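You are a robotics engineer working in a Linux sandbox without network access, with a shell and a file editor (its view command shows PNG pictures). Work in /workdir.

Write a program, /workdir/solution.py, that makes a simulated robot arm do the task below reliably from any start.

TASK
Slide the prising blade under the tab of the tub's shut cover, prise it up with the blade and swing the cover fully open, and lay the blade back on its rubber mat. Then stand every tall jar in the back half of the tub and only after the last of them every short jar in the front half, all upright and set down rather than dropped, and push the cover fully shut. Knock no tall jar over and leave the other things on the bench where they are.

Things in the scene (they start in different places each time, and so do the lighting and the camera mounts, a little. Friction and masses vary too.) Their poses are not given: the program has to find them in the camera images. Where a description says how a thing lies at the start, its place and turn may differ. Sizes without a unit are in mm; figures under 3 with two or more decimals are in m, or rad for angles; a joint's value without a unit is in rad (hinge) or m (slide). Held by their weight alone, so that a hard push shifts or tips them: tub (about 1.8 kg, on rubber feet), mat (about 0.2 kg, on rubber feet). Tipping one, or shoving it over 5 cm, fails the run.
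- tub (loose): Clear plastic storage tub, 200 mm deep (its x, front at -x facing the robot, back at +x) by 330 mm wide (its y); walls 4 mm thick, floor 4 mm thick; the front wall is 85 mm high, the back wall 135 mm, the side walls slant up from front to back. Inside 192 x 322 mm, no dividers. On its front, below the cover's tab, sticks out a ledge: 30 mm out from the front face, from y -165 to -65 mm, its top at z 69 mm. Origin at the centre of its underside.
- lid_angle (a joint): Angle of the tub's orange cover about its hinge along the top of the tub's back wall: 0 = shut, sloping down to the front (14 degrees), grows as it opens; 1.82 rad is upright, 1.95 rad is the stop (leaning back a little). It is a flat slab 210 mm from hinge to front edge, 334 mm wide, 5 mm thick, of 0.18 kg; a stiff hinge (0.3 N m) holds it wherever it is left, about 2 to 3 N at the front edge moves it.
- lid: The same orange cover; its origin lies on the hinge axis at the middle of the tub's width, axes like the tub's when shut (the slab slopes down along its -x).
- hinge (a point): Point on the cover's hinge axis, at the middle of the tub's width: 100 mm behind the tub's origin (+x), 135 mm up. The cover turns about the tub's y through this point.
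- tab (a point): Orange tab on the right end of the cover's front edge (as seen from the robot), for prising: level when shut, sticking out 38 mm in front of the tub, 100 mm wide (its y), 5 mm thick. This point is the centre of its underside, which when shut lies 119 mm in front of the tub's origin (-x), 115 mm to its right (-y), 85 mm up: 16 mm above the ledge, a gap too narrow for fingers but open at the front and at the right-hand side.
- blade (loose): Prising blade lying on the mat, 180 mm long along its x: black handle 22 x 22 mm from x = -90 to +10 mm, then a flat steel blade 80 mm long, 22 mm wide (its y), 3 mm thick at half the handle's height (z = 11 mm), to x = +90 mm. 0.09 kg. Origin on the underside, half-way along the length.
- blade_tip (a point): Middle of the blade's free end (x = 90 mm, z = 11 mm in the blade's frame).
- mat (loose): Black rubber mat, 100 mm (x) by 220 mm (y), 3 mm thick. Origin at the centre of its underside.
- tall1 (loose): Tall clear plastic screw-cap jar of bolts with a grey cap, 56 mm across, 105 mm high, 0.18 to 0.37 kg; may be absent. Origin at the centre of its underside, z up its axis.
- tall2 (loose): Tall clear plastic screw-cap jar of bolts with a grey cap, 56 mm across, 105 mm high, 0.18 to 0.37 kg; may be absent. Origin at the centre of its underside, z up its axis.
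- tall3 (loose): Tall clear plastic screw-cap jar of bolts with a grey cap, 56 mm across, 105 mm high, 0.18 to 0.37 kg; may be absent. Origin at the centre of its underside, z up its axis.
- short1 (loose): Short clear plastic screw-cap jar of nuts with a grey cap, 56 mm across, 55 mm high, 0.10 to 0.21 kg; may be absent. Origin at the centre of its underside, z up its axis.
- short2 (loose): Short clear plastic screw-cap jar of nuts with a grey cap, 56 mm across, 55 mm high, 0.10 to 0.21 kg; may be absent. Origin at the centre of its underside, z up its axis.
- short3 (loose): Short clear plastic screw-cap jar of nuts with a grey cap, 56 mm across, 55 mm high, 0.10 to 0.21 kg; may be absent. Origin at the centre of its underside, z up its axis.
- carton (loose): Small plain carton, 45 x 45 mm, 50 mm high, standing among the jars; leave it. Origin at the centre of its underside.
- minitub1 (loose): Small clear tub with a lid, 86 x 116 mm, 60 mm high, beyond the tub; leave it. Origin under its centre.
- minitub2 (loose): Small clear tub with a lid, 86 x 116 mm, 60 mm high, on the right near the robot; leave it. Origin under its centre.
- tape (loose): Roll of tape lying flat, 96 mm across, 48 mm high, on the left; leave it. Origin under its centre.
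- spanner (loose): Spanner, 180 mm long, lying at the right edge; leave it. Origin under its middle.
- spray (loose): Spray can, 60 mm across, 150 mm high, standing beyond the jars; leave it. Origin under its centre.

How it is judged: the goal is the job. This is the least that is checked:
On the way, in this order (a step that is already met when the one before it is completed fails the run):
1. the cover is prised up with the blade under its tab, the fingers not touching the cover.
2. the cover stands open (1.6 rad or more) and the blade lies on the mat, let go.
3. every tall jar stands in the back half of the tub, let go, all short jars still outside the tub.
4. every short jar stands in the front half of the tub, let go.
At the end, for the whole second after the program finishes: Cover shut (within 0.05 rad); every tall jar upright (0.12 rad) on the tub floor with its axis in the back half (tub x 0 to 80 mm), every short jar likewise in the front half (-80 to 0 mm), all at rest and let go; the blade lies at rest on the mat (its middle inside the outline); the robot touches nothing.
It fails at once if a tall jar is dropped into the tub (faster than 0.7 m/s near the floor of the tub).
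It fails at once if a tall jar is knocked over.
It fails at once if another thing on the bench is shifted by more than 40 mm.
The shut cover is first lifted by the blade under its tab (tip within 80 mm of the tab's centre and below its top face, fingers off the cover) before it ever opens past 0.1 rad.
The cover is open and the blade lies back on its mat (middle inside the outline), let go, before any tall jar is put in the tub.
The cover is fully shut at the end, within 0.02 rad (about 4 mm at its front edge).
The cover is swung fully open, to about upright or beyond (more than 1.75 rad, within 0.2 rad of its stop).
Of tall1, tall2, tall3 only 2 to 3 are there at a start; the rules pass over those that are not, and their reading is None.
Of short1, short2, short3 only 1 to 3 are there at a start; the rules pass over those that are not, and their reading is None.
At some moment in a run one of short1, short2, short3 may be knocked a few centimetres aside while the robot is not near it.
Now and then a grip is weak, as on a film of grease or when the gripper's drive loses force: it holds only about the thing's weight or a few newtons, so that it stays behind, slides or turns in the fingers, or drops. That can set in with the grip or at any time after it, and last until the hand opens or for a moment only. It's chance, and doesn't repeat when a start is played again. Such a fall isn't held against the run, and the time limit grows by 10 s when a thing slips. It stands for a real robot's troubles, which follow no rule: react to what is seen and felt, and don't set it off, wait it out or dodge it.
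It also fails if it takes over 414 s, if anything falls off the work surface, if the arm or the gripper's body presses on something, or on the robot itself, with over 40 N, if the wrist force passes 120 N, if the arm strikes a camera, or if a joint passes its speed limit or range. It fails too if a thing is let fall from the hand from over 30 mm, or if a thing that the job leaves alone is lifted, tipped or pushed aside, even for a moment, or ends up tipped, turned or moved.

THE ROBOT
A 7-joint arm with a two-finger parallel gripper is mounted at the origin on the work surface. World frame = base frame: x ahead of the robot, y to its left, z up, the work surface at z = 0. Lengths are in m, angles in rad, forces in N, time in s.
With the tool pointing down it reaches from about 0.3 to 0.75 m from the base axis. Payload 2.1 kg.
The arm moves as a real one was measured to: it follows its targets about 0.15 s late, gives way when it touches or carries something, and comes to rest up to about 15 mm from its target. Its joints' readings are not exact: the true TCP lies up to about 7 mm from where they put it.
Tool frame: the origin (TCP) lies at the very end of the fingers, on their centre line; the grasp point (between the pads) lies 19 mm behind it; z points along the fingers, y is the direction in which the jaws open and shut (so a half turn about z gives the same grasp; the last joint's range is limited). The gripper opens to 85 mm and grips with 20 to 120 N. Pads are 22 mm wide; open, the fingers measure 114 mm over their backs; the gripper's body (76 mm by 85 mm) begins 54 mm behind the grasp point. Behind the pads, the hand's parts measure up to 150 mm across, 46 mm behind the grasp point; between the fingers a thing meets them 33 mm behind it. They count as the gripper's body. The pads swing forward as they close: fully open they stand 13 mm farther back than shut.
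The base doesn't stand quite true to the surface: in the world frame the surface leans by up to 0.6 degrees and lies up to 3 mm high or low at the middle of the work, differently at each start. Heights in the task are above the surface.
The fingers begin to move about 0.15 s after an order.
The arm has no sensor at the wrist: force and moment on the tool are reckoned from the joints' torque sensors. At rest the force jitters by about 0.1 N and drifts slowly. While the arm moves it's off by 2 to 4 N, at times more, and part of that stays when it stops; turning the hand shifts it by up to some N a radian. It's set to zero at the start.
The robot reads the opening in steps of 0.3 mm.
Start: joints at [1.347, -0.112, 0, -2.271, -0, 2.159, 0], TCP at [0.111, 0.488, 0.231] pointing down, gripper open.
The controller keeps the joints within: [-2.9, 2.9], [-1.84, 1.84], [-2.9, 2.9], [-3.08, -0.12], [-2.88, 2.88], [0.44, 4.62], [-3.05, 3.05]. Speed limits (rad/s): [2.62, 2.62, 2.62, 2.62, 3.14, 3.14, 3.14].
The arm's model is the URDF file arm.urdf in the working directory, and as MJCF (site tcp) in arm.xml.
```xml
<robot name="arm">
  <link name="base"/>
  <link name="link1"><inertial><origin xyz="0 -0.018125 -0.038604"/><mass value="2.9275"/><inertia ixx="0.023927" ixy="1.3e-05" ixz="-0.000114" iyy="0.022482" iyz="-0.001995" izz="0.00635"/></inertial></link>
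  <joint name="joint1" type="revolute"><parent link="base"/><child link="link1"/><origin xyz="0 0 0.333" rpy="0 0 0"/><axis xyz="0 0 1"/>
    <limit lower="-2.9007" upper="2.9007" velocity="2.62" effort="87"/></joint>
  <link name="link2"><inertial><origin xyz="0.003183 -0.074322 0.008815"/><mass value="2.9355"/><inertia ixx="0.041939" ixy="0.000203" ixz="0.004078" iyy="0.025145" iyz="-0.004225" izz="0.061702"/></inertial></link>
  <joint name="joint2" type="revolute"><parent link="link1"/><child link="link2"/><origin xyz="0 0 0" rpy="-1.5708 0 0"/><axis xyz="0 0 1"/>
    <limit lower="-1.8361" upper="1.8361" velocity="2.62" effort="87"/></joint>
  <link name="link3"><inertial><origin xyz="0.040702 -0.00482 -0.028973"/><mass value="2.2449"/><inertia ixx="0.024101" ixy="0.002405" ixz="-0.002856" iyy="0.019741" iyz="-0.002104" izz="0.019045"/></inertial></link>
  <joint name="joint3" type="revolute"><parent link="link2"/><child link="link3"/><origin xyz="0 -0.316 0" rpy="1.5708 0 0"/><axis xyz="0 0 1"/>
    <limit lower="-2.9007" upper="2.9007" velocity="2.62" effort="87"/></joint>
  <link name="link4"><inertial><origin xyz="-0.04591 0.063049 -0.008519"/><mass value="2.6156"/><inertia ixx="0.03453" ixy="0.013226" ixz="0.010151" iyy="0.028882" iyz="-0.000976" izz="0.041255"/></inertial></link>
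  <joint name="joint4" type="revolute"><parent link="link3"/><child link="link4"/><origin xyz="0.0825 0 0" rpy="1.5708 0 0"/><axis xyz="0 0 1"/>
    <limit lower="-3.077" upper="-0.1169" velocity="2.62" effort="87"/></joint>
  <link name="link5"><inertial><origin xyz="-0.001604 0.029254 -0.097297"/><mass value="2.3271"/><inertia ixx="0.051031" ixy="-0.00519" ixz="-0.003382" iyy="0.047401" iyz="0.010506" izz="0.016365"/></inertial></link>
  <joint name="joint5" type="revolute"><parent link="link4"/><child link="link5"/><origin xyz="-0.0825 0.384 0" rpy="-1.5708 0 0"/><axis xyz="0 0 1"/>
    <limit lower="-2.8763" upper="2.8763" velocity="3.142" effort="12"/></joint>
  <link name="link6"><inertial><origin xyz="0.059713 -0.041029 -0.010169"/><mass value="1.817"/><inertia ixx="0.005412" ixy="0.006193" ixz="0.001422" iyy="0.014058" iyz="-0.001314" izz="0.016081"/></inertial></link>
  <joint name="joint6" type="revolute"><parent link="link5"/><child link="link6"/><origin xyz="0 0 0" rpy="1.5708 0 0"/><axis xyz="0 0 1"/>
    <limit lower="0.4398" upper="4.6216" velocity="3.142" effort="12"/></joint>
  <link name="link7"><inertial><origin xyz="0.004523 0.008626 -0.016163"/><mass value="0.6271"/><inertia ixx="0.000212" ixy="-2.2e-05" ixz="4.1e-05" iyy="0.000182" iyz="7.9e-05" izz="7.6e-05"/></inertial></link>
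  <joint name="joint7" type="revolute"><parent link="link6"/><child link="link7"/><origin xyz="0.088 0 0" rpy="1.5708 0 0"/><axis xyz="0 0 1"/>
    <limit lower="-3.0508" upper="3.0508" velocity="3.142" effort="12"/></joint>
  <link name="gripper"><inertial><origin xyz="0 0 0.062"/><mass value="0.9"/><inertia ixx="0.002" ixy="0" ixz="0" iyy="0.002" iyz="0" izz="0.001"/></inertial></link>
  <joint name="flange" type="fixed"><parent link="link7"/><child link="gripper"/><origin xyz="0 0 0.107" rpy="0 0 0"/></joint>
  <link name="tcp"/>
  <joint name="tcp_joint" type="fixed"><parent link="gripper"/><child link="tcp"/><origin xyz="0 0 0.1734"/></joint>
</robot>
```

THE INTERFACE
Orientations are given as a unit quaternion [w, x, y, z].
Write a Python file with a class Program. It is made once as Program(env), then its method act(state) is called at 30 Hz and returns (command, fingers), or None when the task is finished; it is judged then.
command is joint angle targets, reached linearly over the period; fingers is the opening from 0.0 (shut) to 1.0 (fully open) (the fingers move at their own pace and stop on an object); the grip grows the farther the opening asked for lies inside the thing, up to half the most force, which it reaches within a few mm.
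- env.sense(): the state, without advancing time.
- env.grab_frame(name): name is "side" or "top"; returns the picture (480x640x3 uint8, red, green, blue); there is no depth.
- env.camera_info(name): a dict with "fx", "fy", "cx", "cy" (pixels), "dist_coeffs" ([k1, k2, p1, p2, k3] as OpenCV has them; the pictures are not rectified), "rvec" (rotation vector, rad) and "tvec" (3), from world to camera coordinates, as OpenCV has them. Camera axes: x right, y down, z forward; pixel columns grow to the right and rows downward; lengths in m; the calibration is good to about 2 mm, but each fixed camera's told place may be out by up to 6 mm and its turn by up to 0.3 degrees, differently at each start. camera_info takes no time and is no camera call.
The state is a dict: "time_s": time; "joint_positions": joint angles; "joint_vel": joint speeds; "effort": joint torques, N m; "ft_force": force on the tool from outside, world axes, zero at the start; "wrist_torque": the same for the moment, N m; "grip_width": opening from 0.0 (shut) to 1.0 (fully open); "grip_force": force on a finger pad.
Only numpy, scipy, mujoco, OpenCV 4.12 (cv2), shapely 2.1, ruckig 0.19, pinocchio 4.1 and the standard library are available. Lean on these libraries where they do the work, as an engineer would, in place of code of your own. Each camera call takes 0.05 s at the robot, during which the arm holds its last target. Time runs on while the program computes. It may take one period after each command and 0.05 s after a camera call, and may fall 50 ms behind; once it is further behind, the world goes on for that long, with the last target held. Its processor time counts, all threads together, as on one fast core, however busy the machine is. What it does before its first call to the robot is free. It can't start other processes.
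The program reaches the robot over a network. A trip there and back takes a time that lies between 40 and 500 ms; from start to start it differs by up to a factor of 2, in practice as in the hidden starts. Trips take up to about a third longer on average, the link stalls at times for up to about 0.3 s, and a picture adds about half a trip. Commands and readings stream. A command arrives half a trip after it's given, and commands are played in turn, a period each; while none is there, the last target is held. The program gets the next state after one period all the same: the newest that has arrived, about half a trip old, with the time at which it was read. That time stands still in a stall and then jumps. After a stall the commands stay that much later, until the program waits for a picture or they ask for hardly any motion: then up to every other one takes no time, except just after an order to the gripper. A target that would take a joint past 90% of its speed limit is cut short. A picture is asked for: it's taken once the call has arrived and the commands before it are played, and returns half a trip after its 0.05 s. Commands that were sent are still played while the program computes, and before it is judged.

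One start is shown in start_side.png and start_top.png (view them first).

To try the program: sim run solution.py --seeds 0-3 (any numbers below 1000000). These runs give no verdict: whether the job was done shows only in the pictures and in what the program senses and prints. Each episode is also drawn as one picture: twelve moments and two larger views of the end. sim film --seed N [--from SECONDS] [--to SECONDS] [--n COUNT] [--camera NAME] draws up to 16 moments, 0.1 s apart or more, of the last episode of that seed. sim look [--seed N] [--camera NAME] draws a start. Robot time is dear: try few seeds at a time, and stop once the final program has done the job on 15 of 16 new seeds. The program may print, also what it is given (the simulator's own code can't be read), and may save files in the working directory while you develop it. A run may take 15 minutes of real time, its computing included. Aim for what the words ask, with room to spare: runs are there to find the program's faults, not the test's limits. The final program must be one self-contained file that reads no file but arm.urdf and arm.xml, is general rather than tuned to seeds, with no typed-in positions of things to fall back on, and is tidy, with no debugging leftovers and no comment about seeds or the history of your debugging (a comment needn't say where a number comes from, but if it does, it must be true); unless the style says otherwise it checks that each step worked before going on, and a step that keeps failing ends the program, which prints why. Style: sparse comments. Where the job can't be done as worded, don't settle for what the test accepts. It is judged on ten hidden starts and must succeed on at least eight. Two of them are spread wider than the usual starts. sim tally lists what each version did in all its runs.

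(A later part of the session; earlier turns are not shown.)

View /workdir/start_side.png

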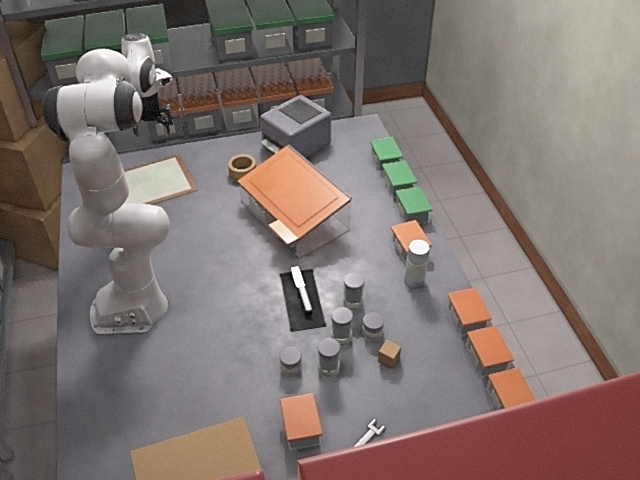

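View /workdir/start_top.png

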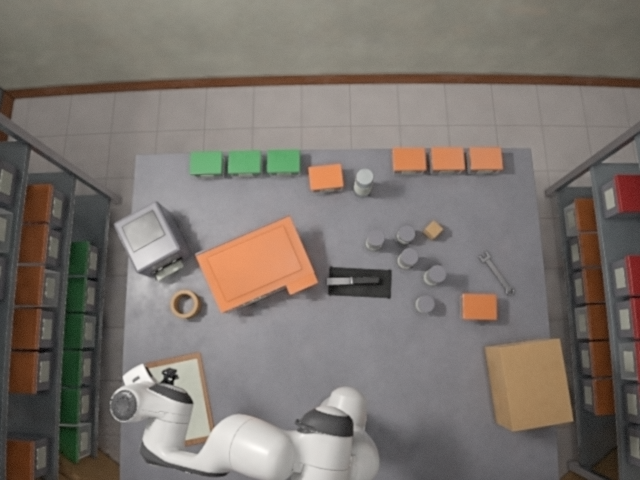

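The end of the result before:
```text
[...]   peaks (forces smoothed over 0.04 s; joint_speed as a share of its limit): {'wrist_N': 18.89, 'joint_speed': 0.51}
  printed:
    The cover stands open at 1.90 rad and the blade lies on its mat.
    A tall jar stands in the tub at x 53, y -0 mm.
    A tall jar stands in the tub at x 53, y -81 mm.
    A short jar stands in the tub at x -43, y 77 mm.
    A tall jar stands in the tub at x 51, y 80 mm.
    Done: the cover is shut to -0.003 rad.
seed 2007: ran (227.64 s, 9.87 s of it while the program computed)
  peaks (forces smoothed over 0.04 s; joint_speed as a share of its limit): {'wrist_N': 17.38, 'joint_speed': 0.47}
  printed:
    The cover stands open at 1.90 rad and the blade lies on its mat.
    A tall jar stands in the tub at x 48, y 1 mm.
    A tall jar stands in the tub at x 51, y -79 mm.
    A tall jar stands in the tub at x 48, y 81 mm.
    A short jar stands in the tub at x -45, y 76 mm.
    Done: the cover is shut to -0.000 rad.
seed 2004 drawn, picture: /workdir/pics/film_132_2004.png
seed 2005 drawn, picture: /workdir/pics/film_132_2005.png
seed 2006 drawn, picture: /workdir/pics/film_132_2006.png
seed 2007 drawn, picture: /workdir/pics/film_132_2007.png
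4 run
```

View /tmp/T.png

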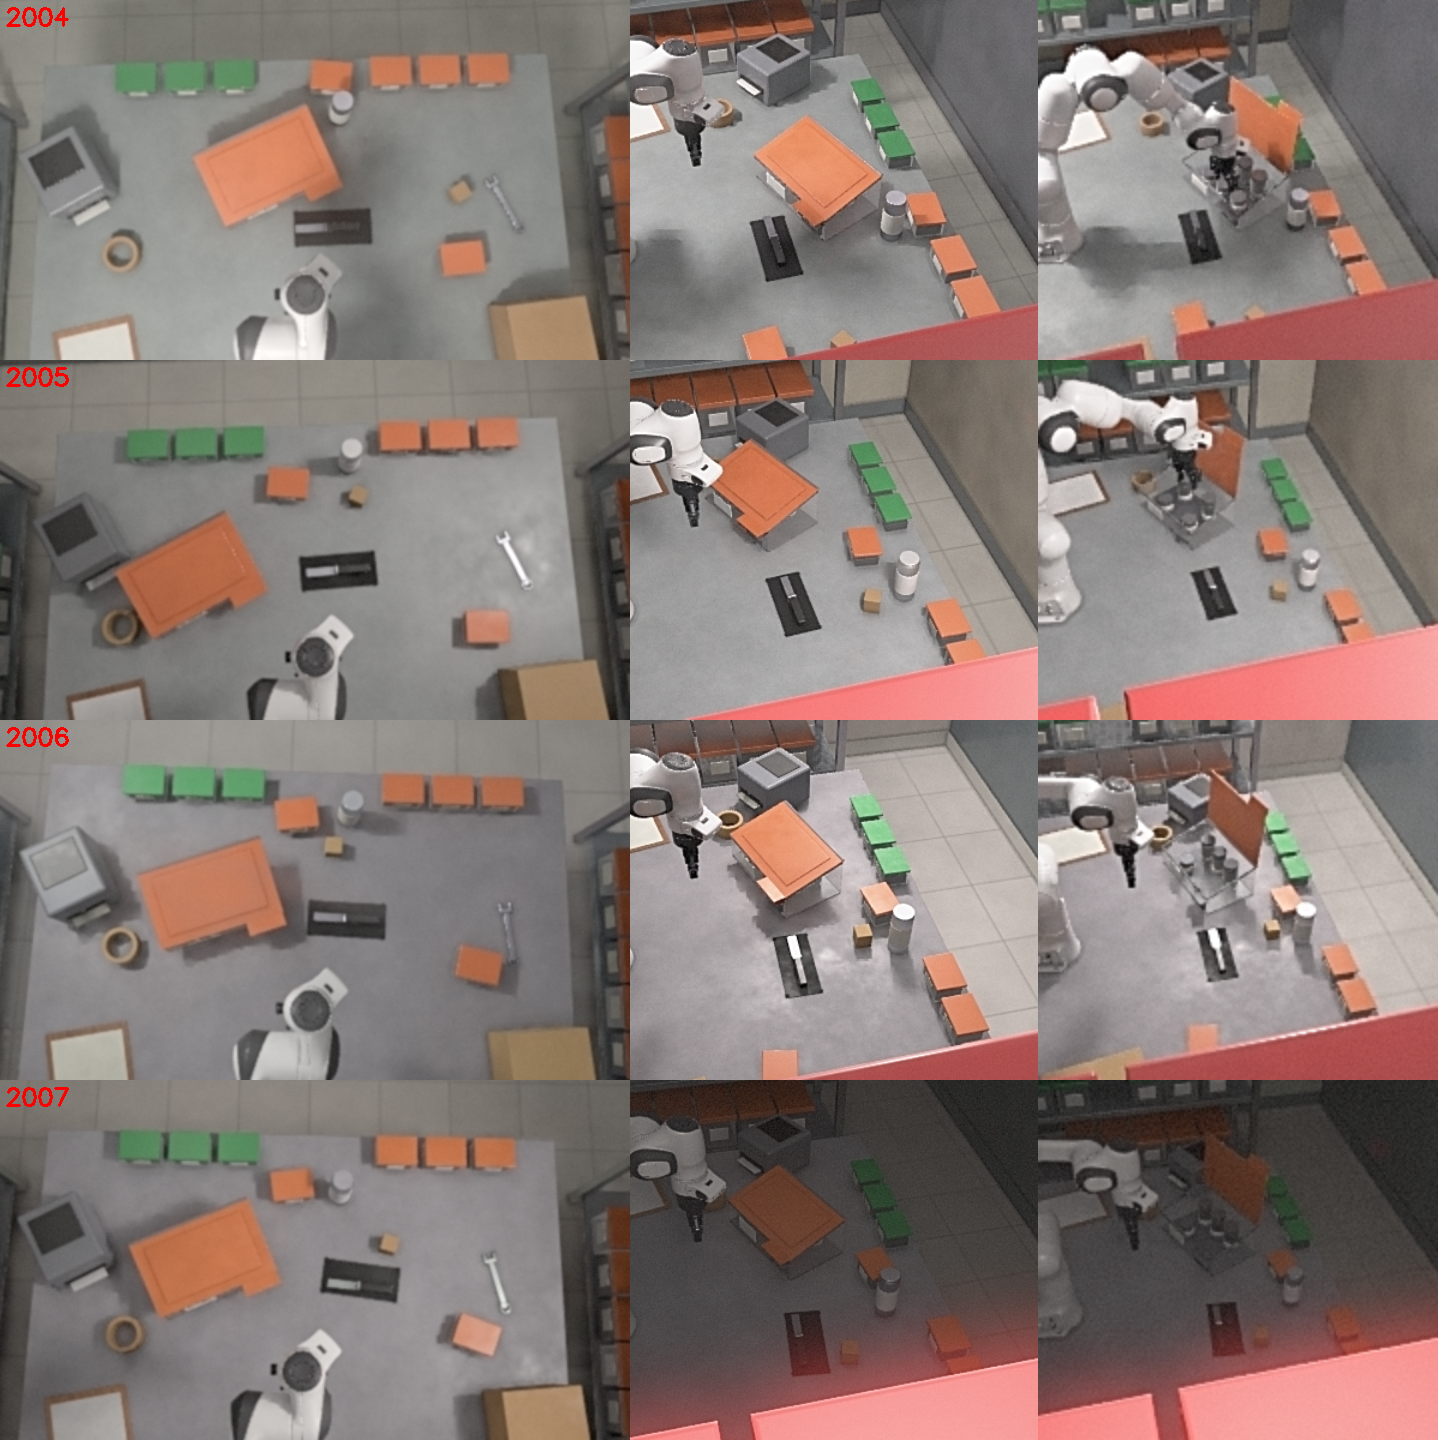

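```bash
cd /workdir && sim run solution.py --seeds 2008-2011 | cut -c1-200; python dev/ends.py 2008 2009 2010 2011; sim tally | tail -1
```

View /tmp/T.png

```text
seed 2008: ran (287.55 s, 11.57 s of it while the program computed)
  peaks (forces smoothed over 0.04 s; joint_speed as a share of its limit): {'wrist_N': 24.21, 'joint_speed': 0.51}
  printed:
    The cover stands open at 1.90 rad and the blade lies on its mat.
    A tall jar stands in the tub at x 54, y 82 mm.
    A tall jar stands in the tub at x 50, y 0 mm.
    A tall jar stands in the tub at x 47, y -80 mm.
    A short jar stands in the tub at x -43, y 2 mm.
    A short jar stands in the tub at x -43, y 81 mm.
    A short jar stands in the tub at x -41, y -78 mm.
    Done: the cover is shut to -0.001 rad.
seed 2009: ran (214.77 s, 9.78 s of it while the program computed)
  peaks (forces smoothed over 0.04 s; joint_speed as a share of its limit): {'wrist_N': 22.61, 'joint_speed': 0.54}
  printed:
    The cover stands open at 1.90 rad and the blade lies on its mat.
    A short jar stands in the tub at x -47, y -76 mm.
    A tall jar stands in the tub at x 51, y 73 mm.
    A short jar stands in the tub at x -42, y 74 mm.
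    A tall jar stands in the tub at x 53, y -74 mm.
    Done: the cover is shut to 0.003 rad.
seed 2010: ran (290.06 s, 12.48 s of it while the program computed)
  peaks (forces smoothed over 0.04 s; joint_speed as a share of its limit): {'wrist_N': 16.48, 'joint_speed': 0.52}
  printed:
    The cover stands open at 1.90 rad and the blade lies on its mat.
    A tall jar stands in the tub at x 52, y 3 mm.
    A tall jar stands in the tub at x 48, y 84 mm.
    A short jar stands in the tub at x -42, y 4 mm.
    A tall jar stands in the tub at x 51, y -78 mm.
    A short jar stands in the tub at x -42, y -78 mm.
    A short jar stands in the tub at x -42, y 82 mm.
    Done: the cover is shut to 0.002 rad.
seed 2011: ran (225.53 s, 10.77 s of it while the program computed)
  peaks (forces smoothed over 0.04 s; joint_speed as a share of its limit): {'wrist_N': 17.82, 'joint_speed': 0.55}
  printed:
    The cover stands open at 1.89 rad and the blade lies on its mat.
    The grip is weak; gripping afresh.
    A short jar stands in the tub at x -43, y 75 mm.
    A short jar stands in the tub at x -46, y -73 mm.
    A tall jar stands in the tub at x 50, y 74 mm.
    A tall jar stands in the tub at x 47, y -76 mm.
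    Done: the cover is shut to 0.000 rad.
seed 2008 drawn, picture: /workdir/pics/film_136_2008.png
seed 2009 drawn, picture: /workdir/pics/film_136_2009.png
seed 2010 drawn, picture: /workdir/pics/film_136_2010.png
seed 2011 drawn, picture: /workdir/pics/film_136_2011.png
4 run
version 17, solution.py as it stands: 12 runs, on seeds 2000-2011; peak wrist force 25 N, highest fall 2 mm, largest shift of a thing to be left alone 2 mm
```

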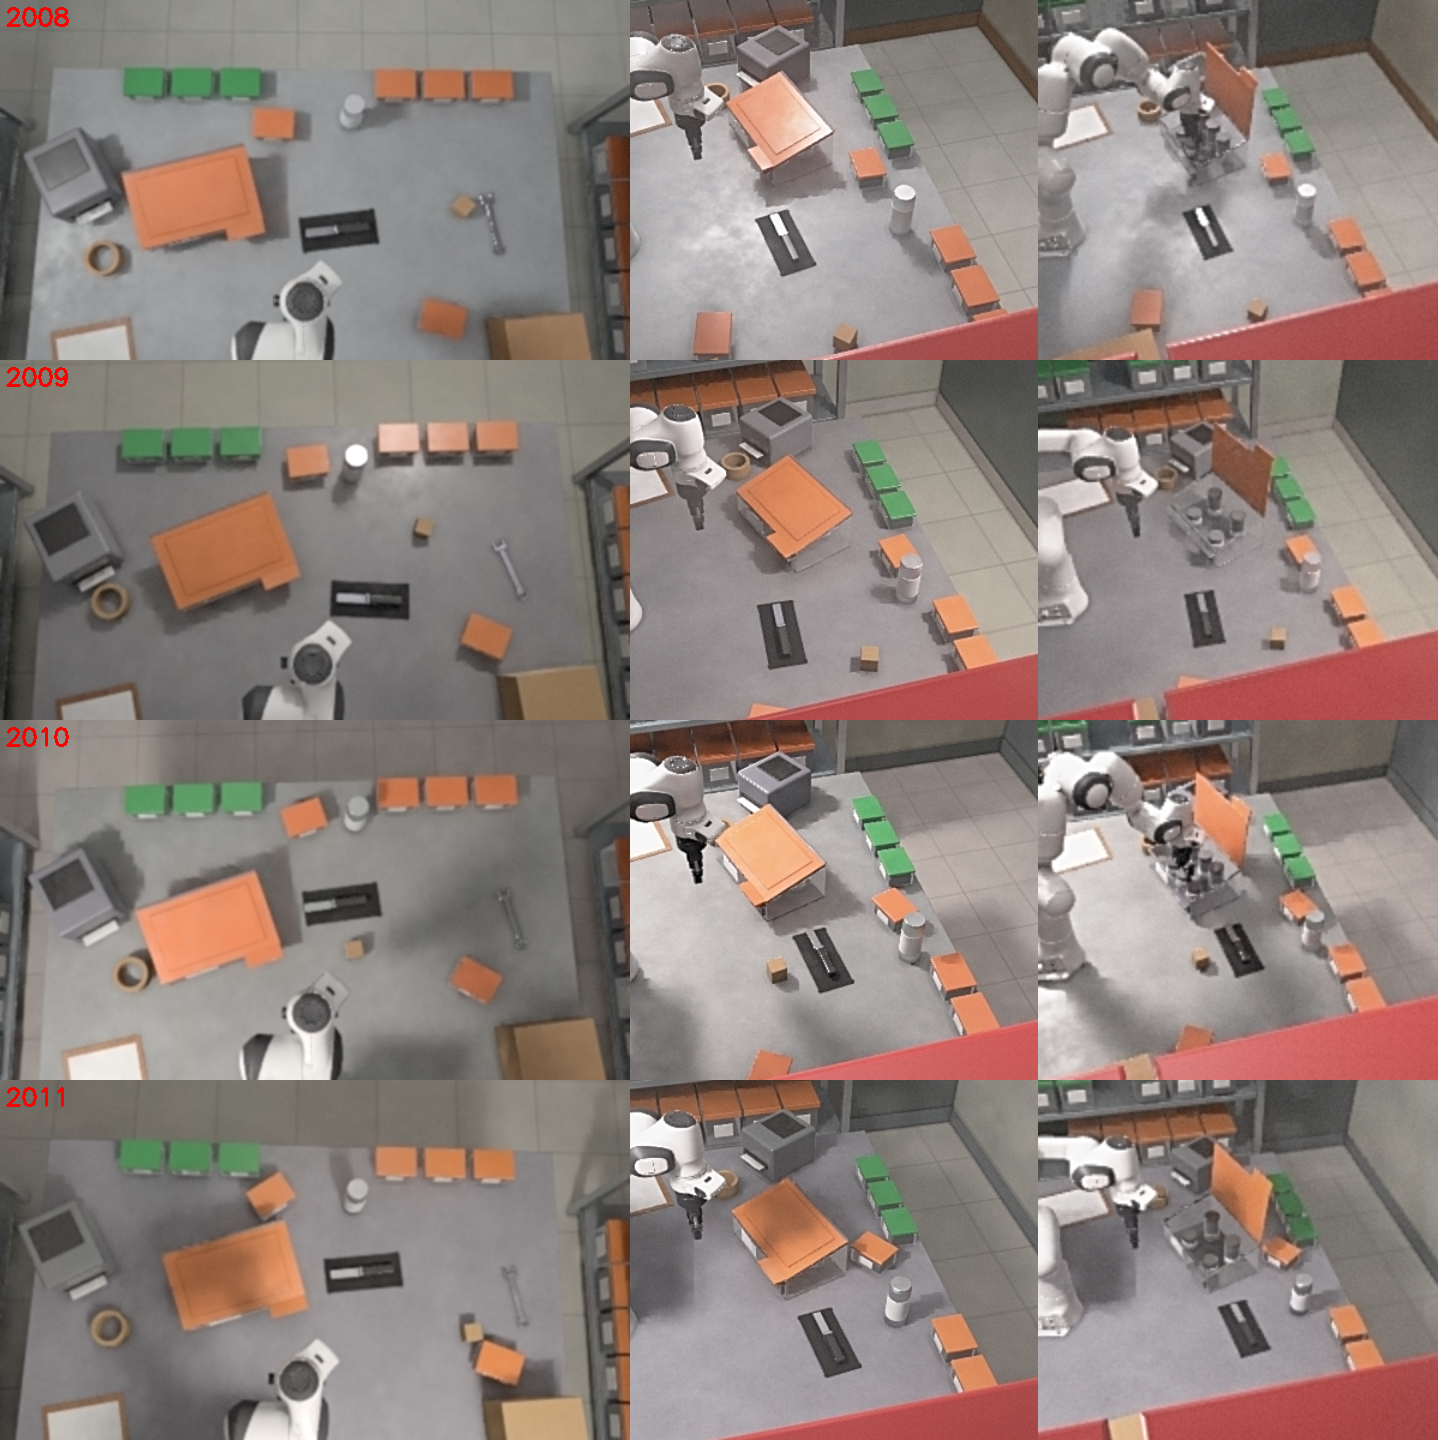

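```bash
cd /workdir && for s in 2004 2005 2006 2007 2008 2009 2010 2011; do sim film --seed $s --n 2 --camera top; done; python - <<'P'
import cv2,glob,os,numpy as np
T=[]
for s in range(2004,2012):
    a=cv2.imread(max(glob.glob(f'pics/part_*_{s}.png'),key=os.path.getmtime));print(s,a.shape)
    w=a.shape[1]//2;A,B=(cv2.cvtColor(x,cv2.COLOR_BGR2GRAY).astype(np.float32) for x in(a[:,:w],a[:,w:2*w]))
    d=np.log(cv2.GaussianBlur(B,(0,0),.7)+10)-np.log(cv2.GaussianBlur(A,(0,0),.7)+10);d-=cv2.GaussianBlur(d,(0,0),5)
    h=len(d);c=cv2.resize((128+700*d).clip(0,255).astype(np.uint8)[int(.28*h):int(.75*h),int(.2*w):int(.86*w)],(800,430));cv2.putText(c,str(s),(5,25),0,.8,255,2);T.append(c)
cv2.imwrite('/tmp/T.png',np.vstack([np.hstack(T[i:i+2]) for i in range(0,8,2)]))
P
```

View /tmp/T.png

```text
picture: /workdir/pics/part_4_2004.png
picture: /workdir/pics/part_5_2005.png
picture: /workdir/pics/part_6_2006.png
picture: /workdir/pics/part_7_2007.png
picture: /workdir/pics/part_8_2008.png
picture: /workdir/pics/part_9_2009.png
picture: /workdir/pics/part_10_2010.png
picture: /workdir/pics/part_11_2011.png
2004 (450, 1200, 3)
2005 (450, 1200, 3)
2006 (450, 1200, 3)
2007 (450, 1200, 3)
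2008 (450, 1200, 3)
2009 (450, 1200, 3)
2010 (450, 1200, 3)
2011 (450, 1200, 3)
```

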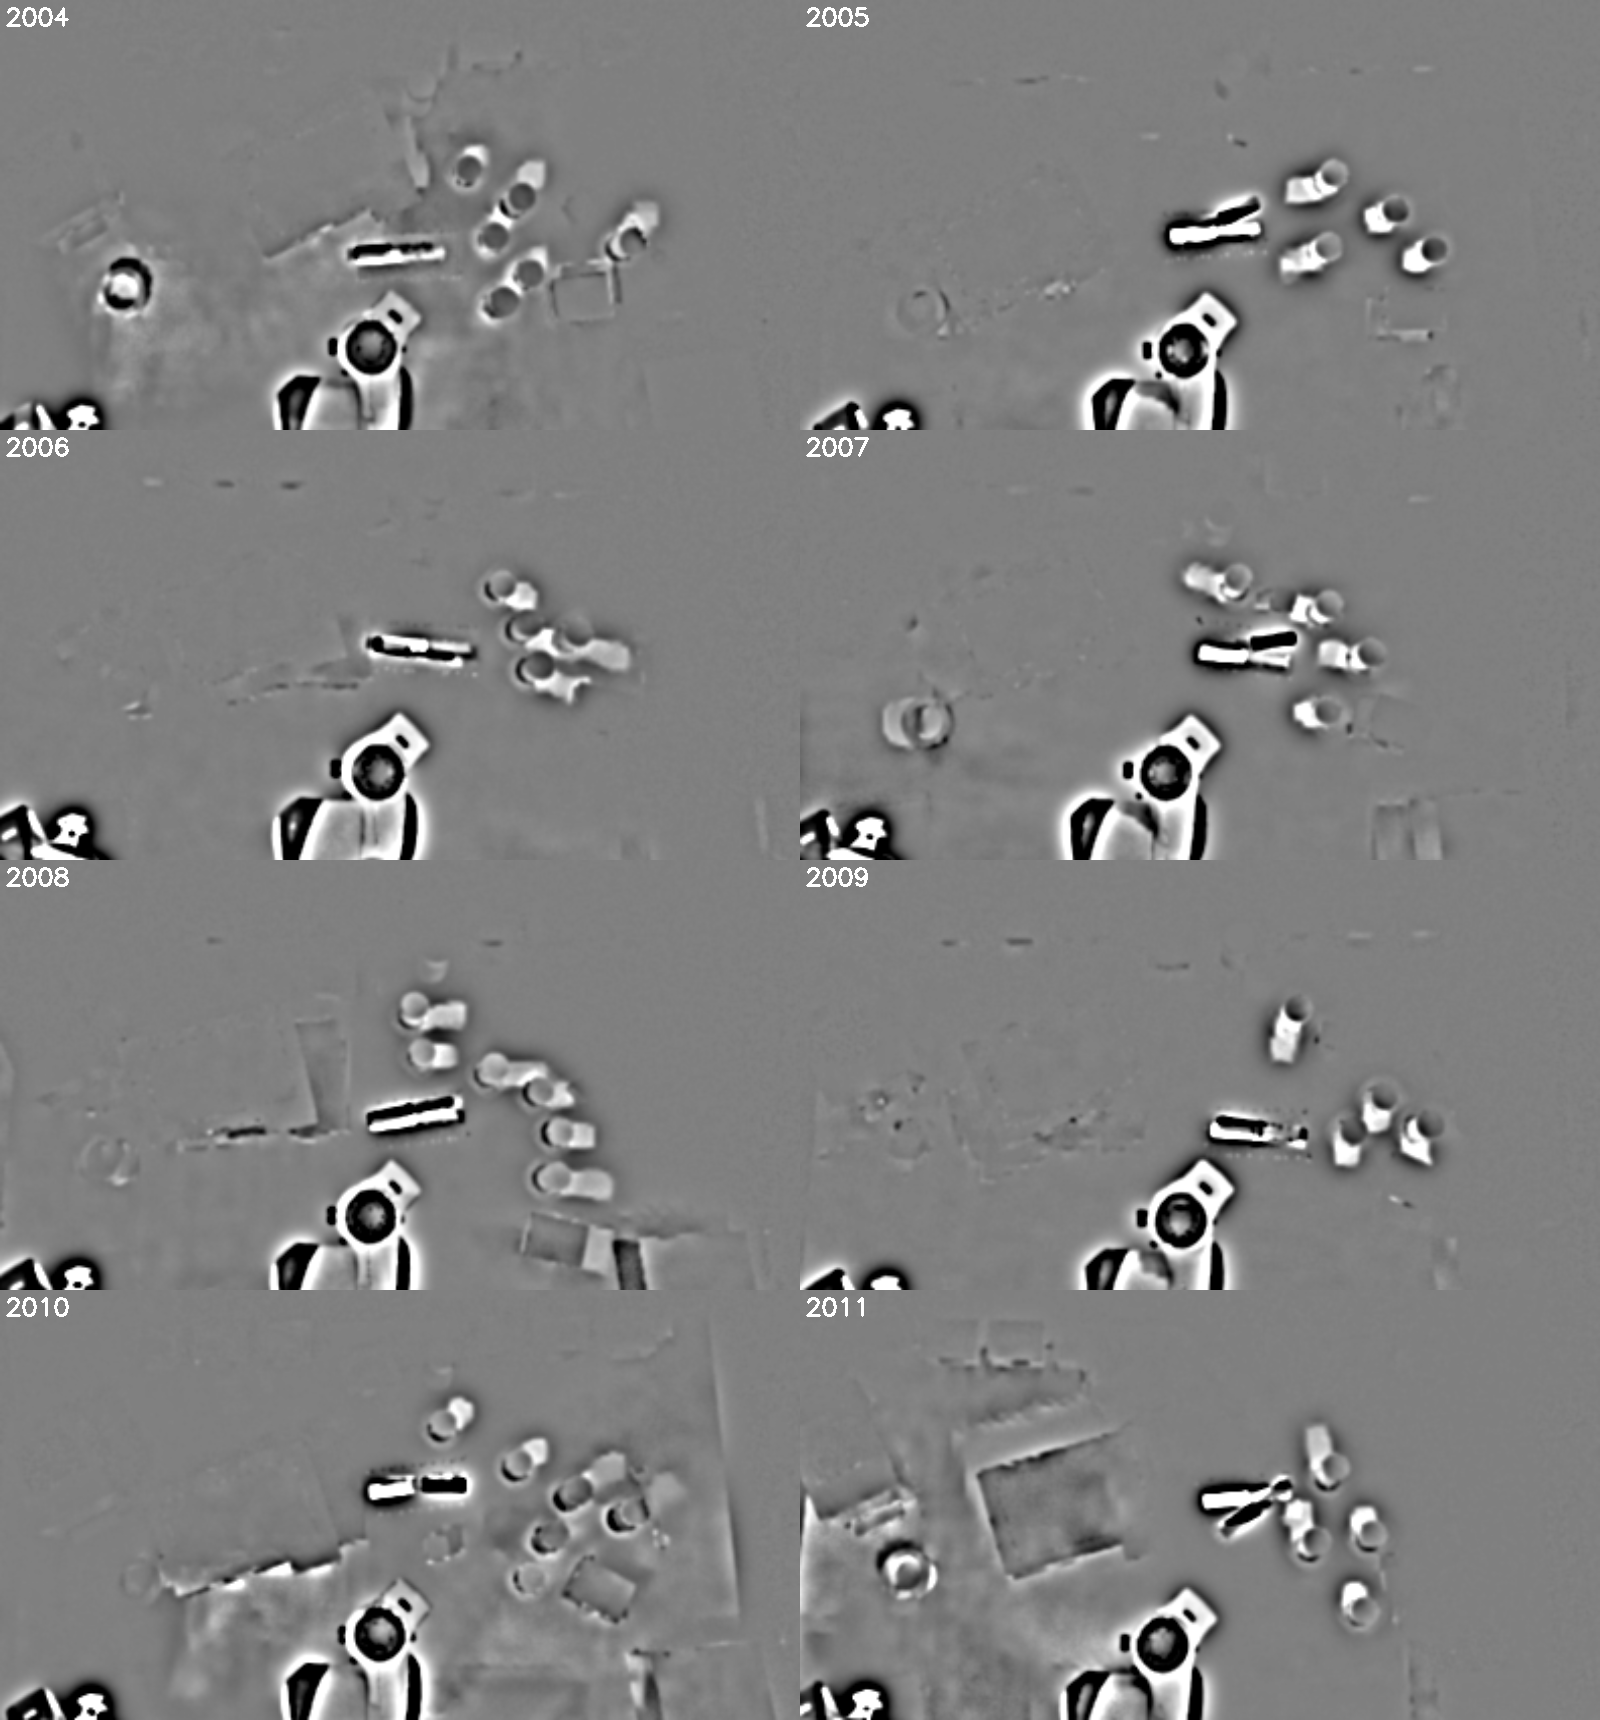

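```bash
cd /workdir && python - <<'P'
import cv2,glob,os,numpy as np
for s in range(2004,2012):
    a=cv2.imread(max(glob.glob(f'pics/part_*_{s}.png'),key=os.path.getmtime)).astype(np.float32);w=600
    C=[cv2.resize((x[...,2]-x[...,0])/(x[...,2]+15),None,fx=4,fy=4,interpolation=cv2.INTER_CUBIC) for x in(a[:,:w],a[:,w:])]
    n,L,st,ce=cv2.connectedComponentsWithStats(np.uint8(C[0]>.3));o=[]
    for i in range(1,n):
        x,y=ce[i]/4
        if st[i,4]>900 and 125<x<490 and 130<y<315:
            m=cv2.dilate(np.uint8(L==i),np.ones((13,13)))>0;c=[]
            for im in C:
                k=m&(im>.55*np.median(im[L==i]));c.append(np.array(np.nonzero(k)).mean(1)[::-1]/4)
            d=c[1]-c[0]
            if np.hypot(*d)>.12:o.append('(%d,%d) a%d d=%.2f,%.2f'%(x,y,st[i,4]/16,*d))
    print(s,o)
P
sim film --seed 2004 --n 16 --camera top
```

```text
2004 ['(408,271) a656 d=0.46,0.24']
2005 []
2006 ['(419,263) a662 d=0.07,0.11']
2007 []
2008 ['(230,232) a4647 d=0.14,0.07', '(395,312) a651 d=-0.14,-0.01']
2009 ['(424,284) a732 d=-0.01,0.30']
2010 ['(240,239) a4821 d=-0.29,-0.21', '(417,272) a644 d=0.13,-0.14']
2011 ['(256,231) a4775 d=0.28,-0.14']
picture: /workdir/pics/part_12_2004.png
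```

```bash
cd /workdir && cat > dev/mt.sh <<'P'
for r in "$@"; do sim film --seed 2004 --from ${r%:*} --to ${r#*:} --n 2 --camera top; done | awk '{print $2}' > /tmp/fl
python - <<'Q'
import cv2,numpy as np
T=[]
for f in open('/tmp/fl').read().split():
    a=cv2.imread(f)
    for x in(a[:,:600],a[:,600:]):
        c=x[250:295,385:432].astype(np.float32);im=cv2.resize((c[...,2]-c[...,0])/(c[...,2]+15),None,fx=4,fy=4,interpolation=cv2.INTER_CUBIC);k=im>.55*np.percentile(im,85)
        t=cv2.resize(x[195:300,335:455],None,fx=3.6,fy=3.6,interpolation=cv2.INTER_CUBIC);t[:18,:110]=x[:18,:110]
        if k.any():cv2.putText(t,'%.2f %.2f a%d'%(*np.array(np.nonzero(k)).mean(1)[::-1]/4,k.sum()/16),(5,370),0,.7,(0,255,255),2)
        T.append(t)
cv2.imwrite('/tmp/T.png',np.vstack([np.hstack(T[i:i+4]) for i in range(0,len(T),4)]))
Q
P
sh dev/mt.sh 0:20 40:60 80:110 140:170 200:230 255:278
```

View /tmp/T.png

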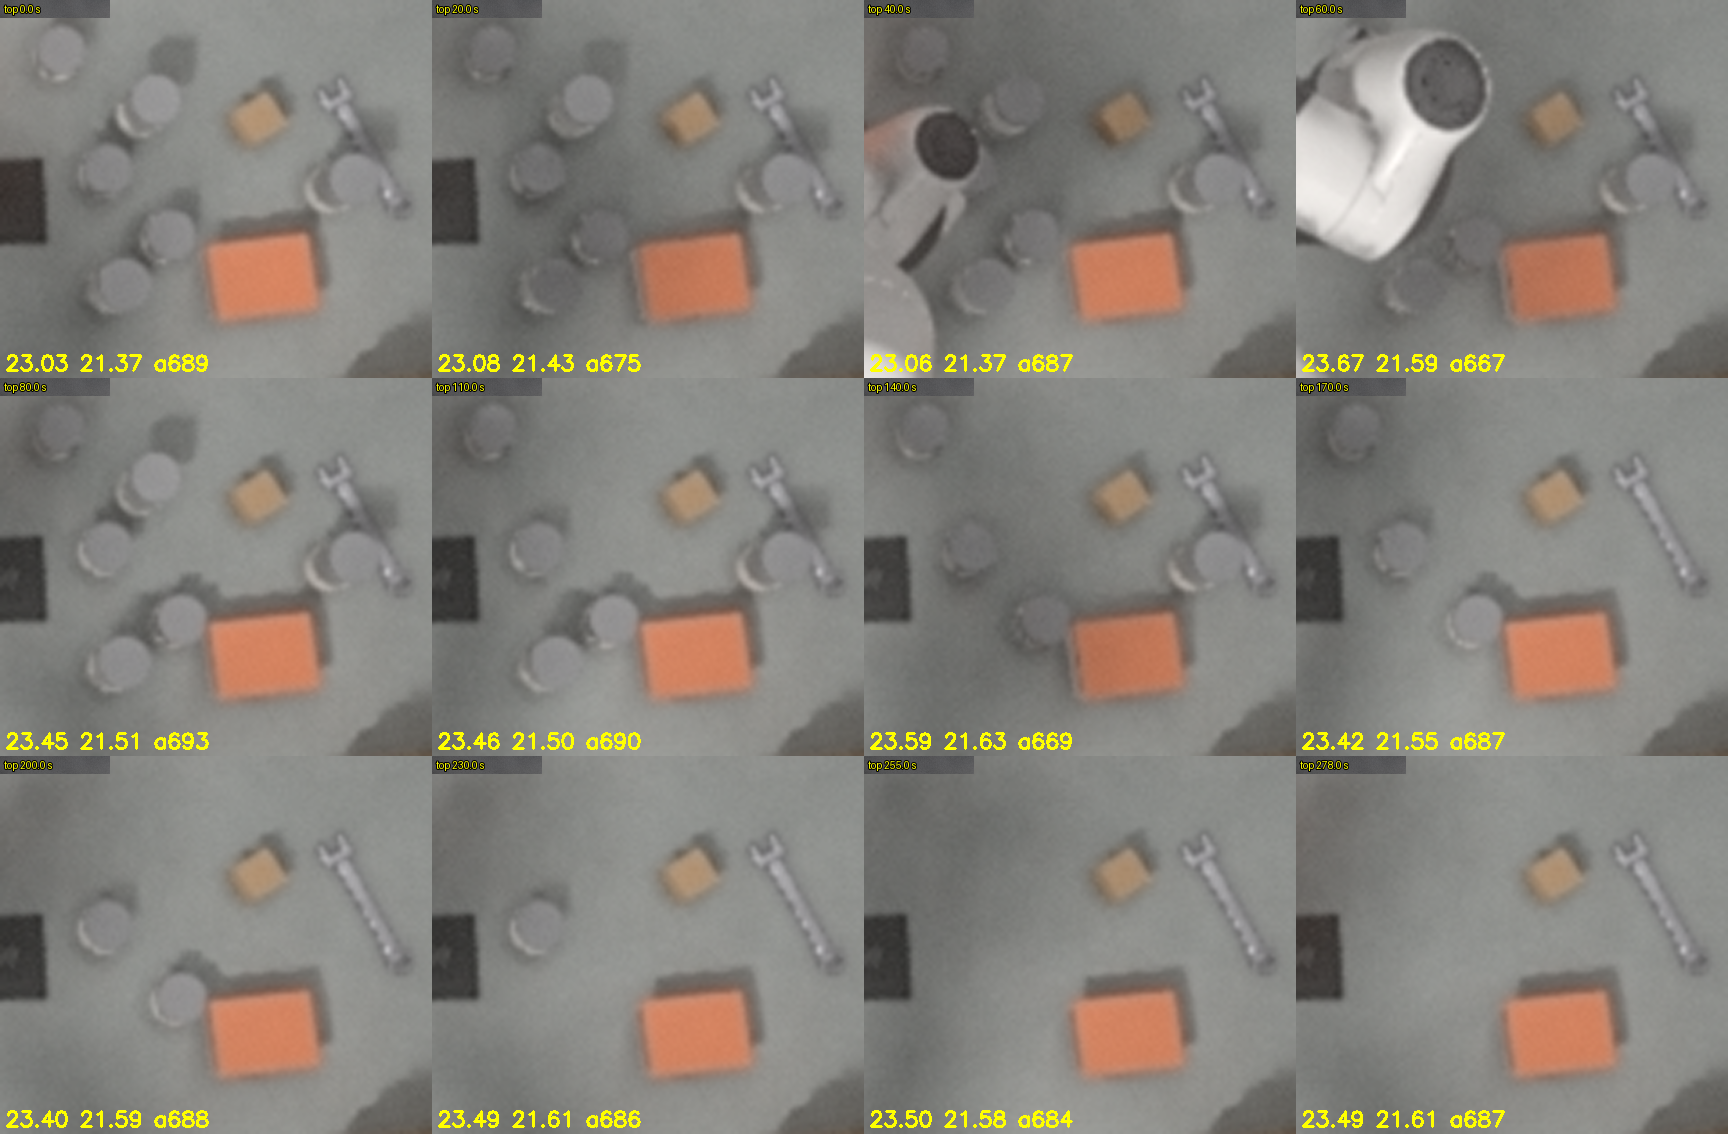

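```bash
cd /workdir && sim run solution.py --seeds 2012-2015 | cut -c1-200; python dev/ends.py 2012 2013 2014 2015; sim tally; md5sum solution.py; grep -nE "open\(|pickle|seed|from_xml" solution.py; grep -nE "^\s*#" solution.py
```

View /tmp/T.png

```text
seed 2012: ran (219.57 s, 9.73 s of it while the program computed)
  peaks (forces smoothed over 0.04 s; joint_speed as a share of its limit): {'wrist_N': 21.44, 'joint_speed': 0.54}
  printed:
    The cover stands open at 1.90 rad and the blade lies on its mat.
    A short jar stands in the tub at x -46, y -75 mm.
    A tall jar stands in the tub at x 49, y -73 mm.
    A tall jar stands in the tub at x 49, y 77 mm.
    A short jar stands in the tub at x -46, y 74 mm.
    Done: the cover is shut to 0.001 rad.
seed 2013: ran (263.77 s, 12.45 s of it while the program computed)
  peaks (forces smoothed over 0.04 s; joint_speed as a share of its limit): {'wrist_N': 18.91, 'joint_speed': 0.55}
  printed:
    The cover stands open at 1.90 rad and the blade lies on its mat.
    A jar slipped or was stopped short of its place.
    A short jar stands in the tub at x -42, y 79 mm.
    A short jar stands in the tub at x -45, y -82 mm.
    A tall jar stands in the tub at x 51, y -77 mm.
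    A short jar stands in the tub at x -46, y -0 mm.
    A tall jar stands in the tub at x 51, y 75 mm.
    Done: the cover is shut to -0.001 rad.
seed 2014: ran (223.16 s, 9.88 s of it while the program computed)
  peaks (forces smoothed over 0.04 s; joint_speed as a share of its limit): {'wrist_N': 26.49, 'joint_speed': 0.52}
  printed:
    The cover stands open at 1.90 rad and the blade lies on its mat.
    A short jar stands in the tub at x -42, y 76 mm.
    A tall jar stands in the tub at x 52, y 75 mm.
    A short jar stands in the tub at x -41, y -77 mm.
    A tall jar stands in the tub at x 50, y -73 mm.
    Done: the cover is shut to 0.000 rad.
seed 2015: ran (280.0 s, 12.38 s of it while the program computed)
  peaks (forces smoothed over 0.04 s; joint_speed as a share of its limit): {'wrist_N': 14.16, 'joint_speed': 0.54}
  printed:
    The cover stands open at 1.90 rad and the blade lies on its mat.
    The grip is weak; gripping afresh.
    The grip is weak; gripping afresh.
    A short jar stands in the tub at x -44, y 1 mm.
    A tall jar stands in the tub at x 51, y 1 mm.
    A tall jar stands in the tub at x 52, y 80 mm.
    A short jar stands in the tub at x -43, y 82 mm.
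    A tall jar stands in the tub at x 50, y -81 mm.
    A short jar stands in the tub at x -41, y -79 mm.
    Done: the cover is shut to 0.001 rad.
seed 2012 drawn, picture: /workdir/pics/film_140_2012.png
seed 2013 drawn, picture: /workdir/pics/film_140_2013.png
seed 2014 drawn, picture: /workdir/pics/film_140_2014.png
seed 2015 drawn, picture: /workdir/pics/film_140_2015.png
4 run
versions 1-5: 93 runs
version 6, dev/run.py: 2 runs, on seeds 0-1; peak wrist force 19 N, highest fall 0 mm, largest shift of a thing to be left alone 0 mm
version 7, dev/run.py: 8 runs, on seeds 2-9; peak wrist force 24 N, highest fall 14 mm, largest shift of a thing to be left alone 0 mm
version 8, dev/run.py: 4 runs, on seeds 50-53; peak wrist force 23 N, highest fall 7 mm, largest shift of a thing to be left alone 0 mm
version 9, dev/run2.py: 2 runs, on seeds 54-55; peak wrist force 15 N, highest fall 94 mm, largest shift of a thing to be left alone 0 mm
version 10, dev/run2.py: 2 runs, on seeds 56-57; peak wrist force 15 N, highest fall 24 mm, largest shift of a thing to be left alone 0 mm
version 11, dev/run2.py: 2 runs, on seeds 58-59; peak wrist force 16 N, highest fall 126 mm, largest shift of a thing to be left alone 3 mm
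version 12, dev/run2.py: 2 runs, on seeds 60-61; peak wrist force 15 N, highest fall 118 mm, largest shift of a thing to be left alone 0 mm
version 13, dev/run2.py: 2 runs, on seeds 62-63; peak wrist force 16 N, highest fall 130 mm, largest shift of a thing to be left alone 0 mm
version 14, dev/run2.py: 2 runs, on seeds 50-51; peak wrist force 19 N, highest fall 0 mm, largest shift of a thing to be left alone 0 mm
version 15, solution.py: 4 runs, on seeds 1000-1003; peak wrist force 23 N, highest fall 1 mm, largest shift of a thing to be left alone 0 mm
version 16, dev/run2.py: 1 runs, on seeds 1002; peak wrist force 19 N, highest fall 0 mm, largest shift of a thing to be left alone 0 mm
version 17, solution.py as it stands: 16 runs, on seeds 2000-2015; peak wrist force 26 N, highest fall 2 mm, largest shift of a thing to be left alone 2 mm
a13ebfe9a74fe7ad5fc36ab05f62ab94  solution.py
101:        self.model = mujoco.MjModel.from_xml_path("arm.xml")
19:# Approximate impedance and joint friction of the arm, used to cancel its dead band.
23:# Errors of this arm's joint readings, from pictures of its hand; refined at every start.
37:# Log-odds weights of jar_cues in the top and the side picture, fitted to labelled pictures.
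44:# The same for any cap at all, from the top picture's cues about the cap alone.
46:# Scores above which a jar is counted, and above which it is worth trying.
62:# Where the hand is shown for calibration: reach, direction, twist, tilt, and the cameras that can see its fingers.
993:    # Looking
1045:    # Planning and feeling
1098:    # The cover and the blade
1283:    # The jars
1436:    # A jar that has fallen over
1536:    # Shutting
```

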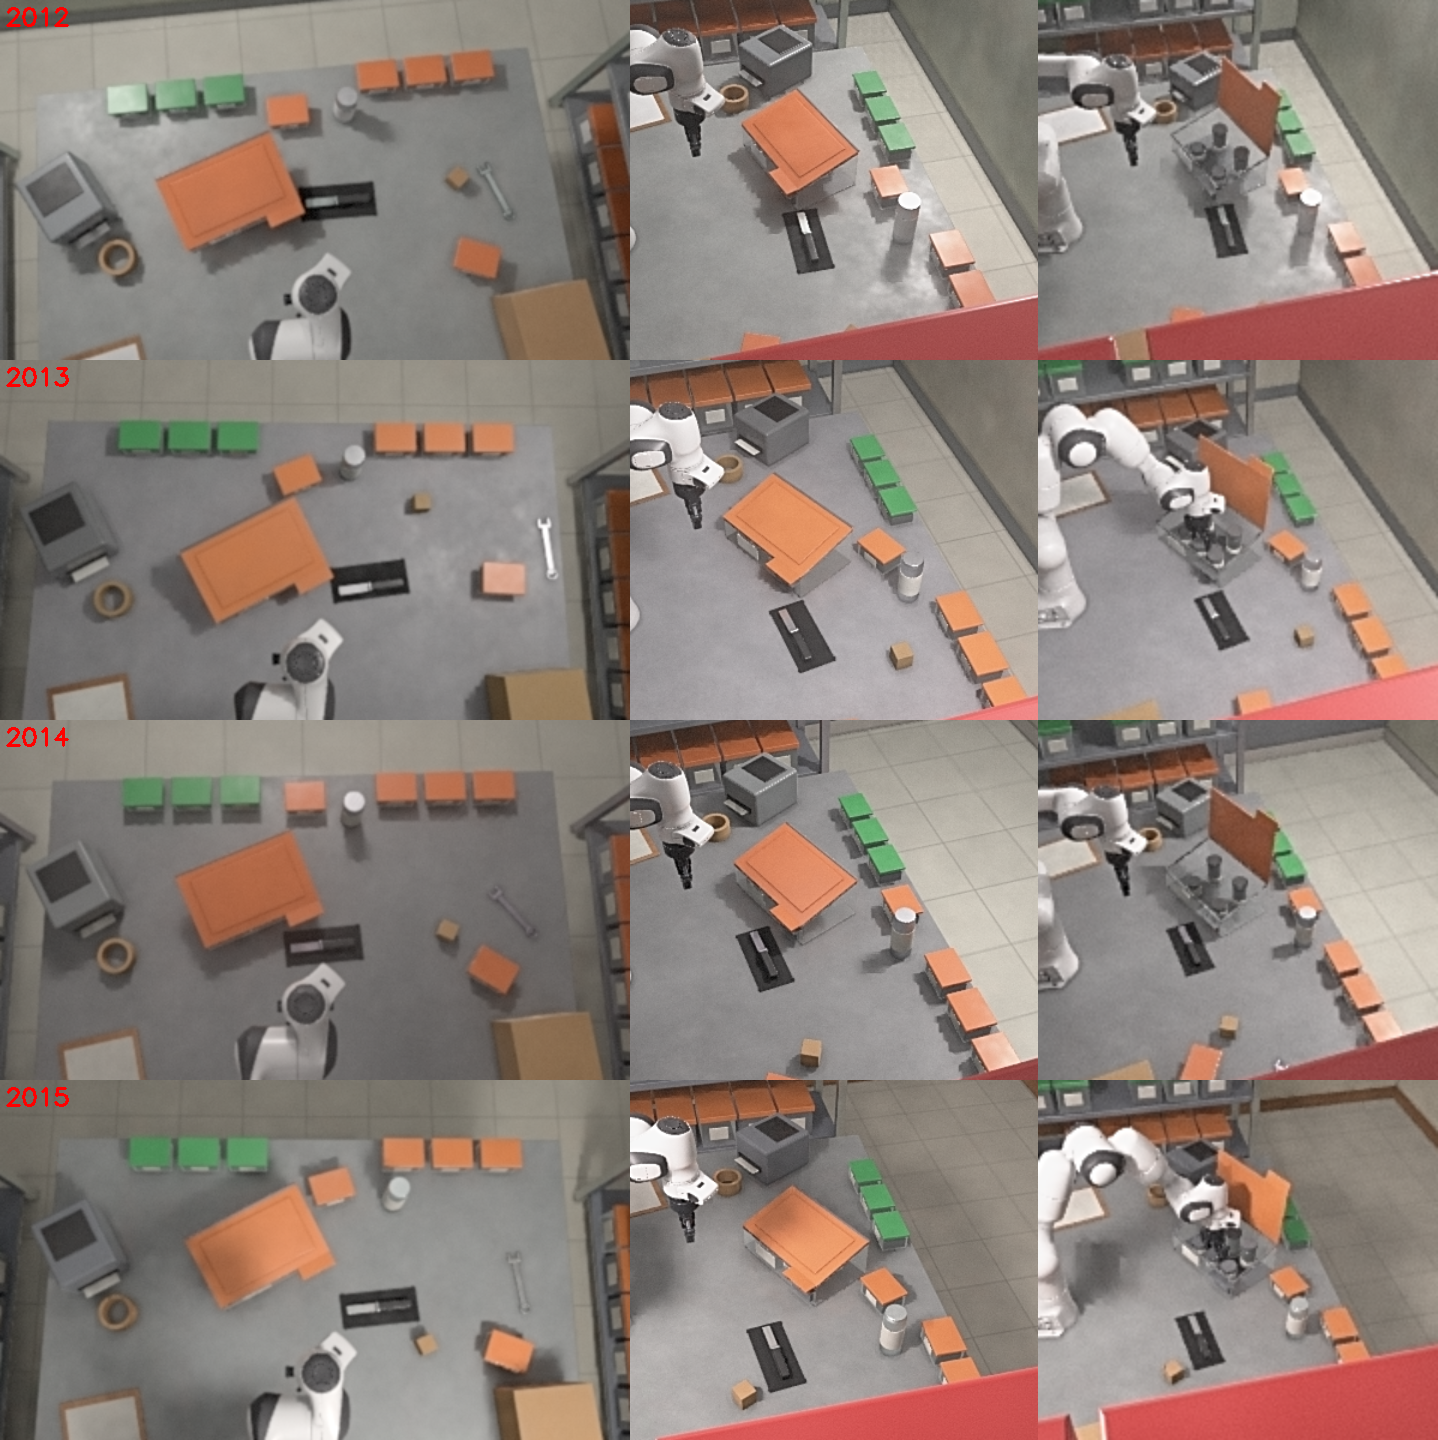

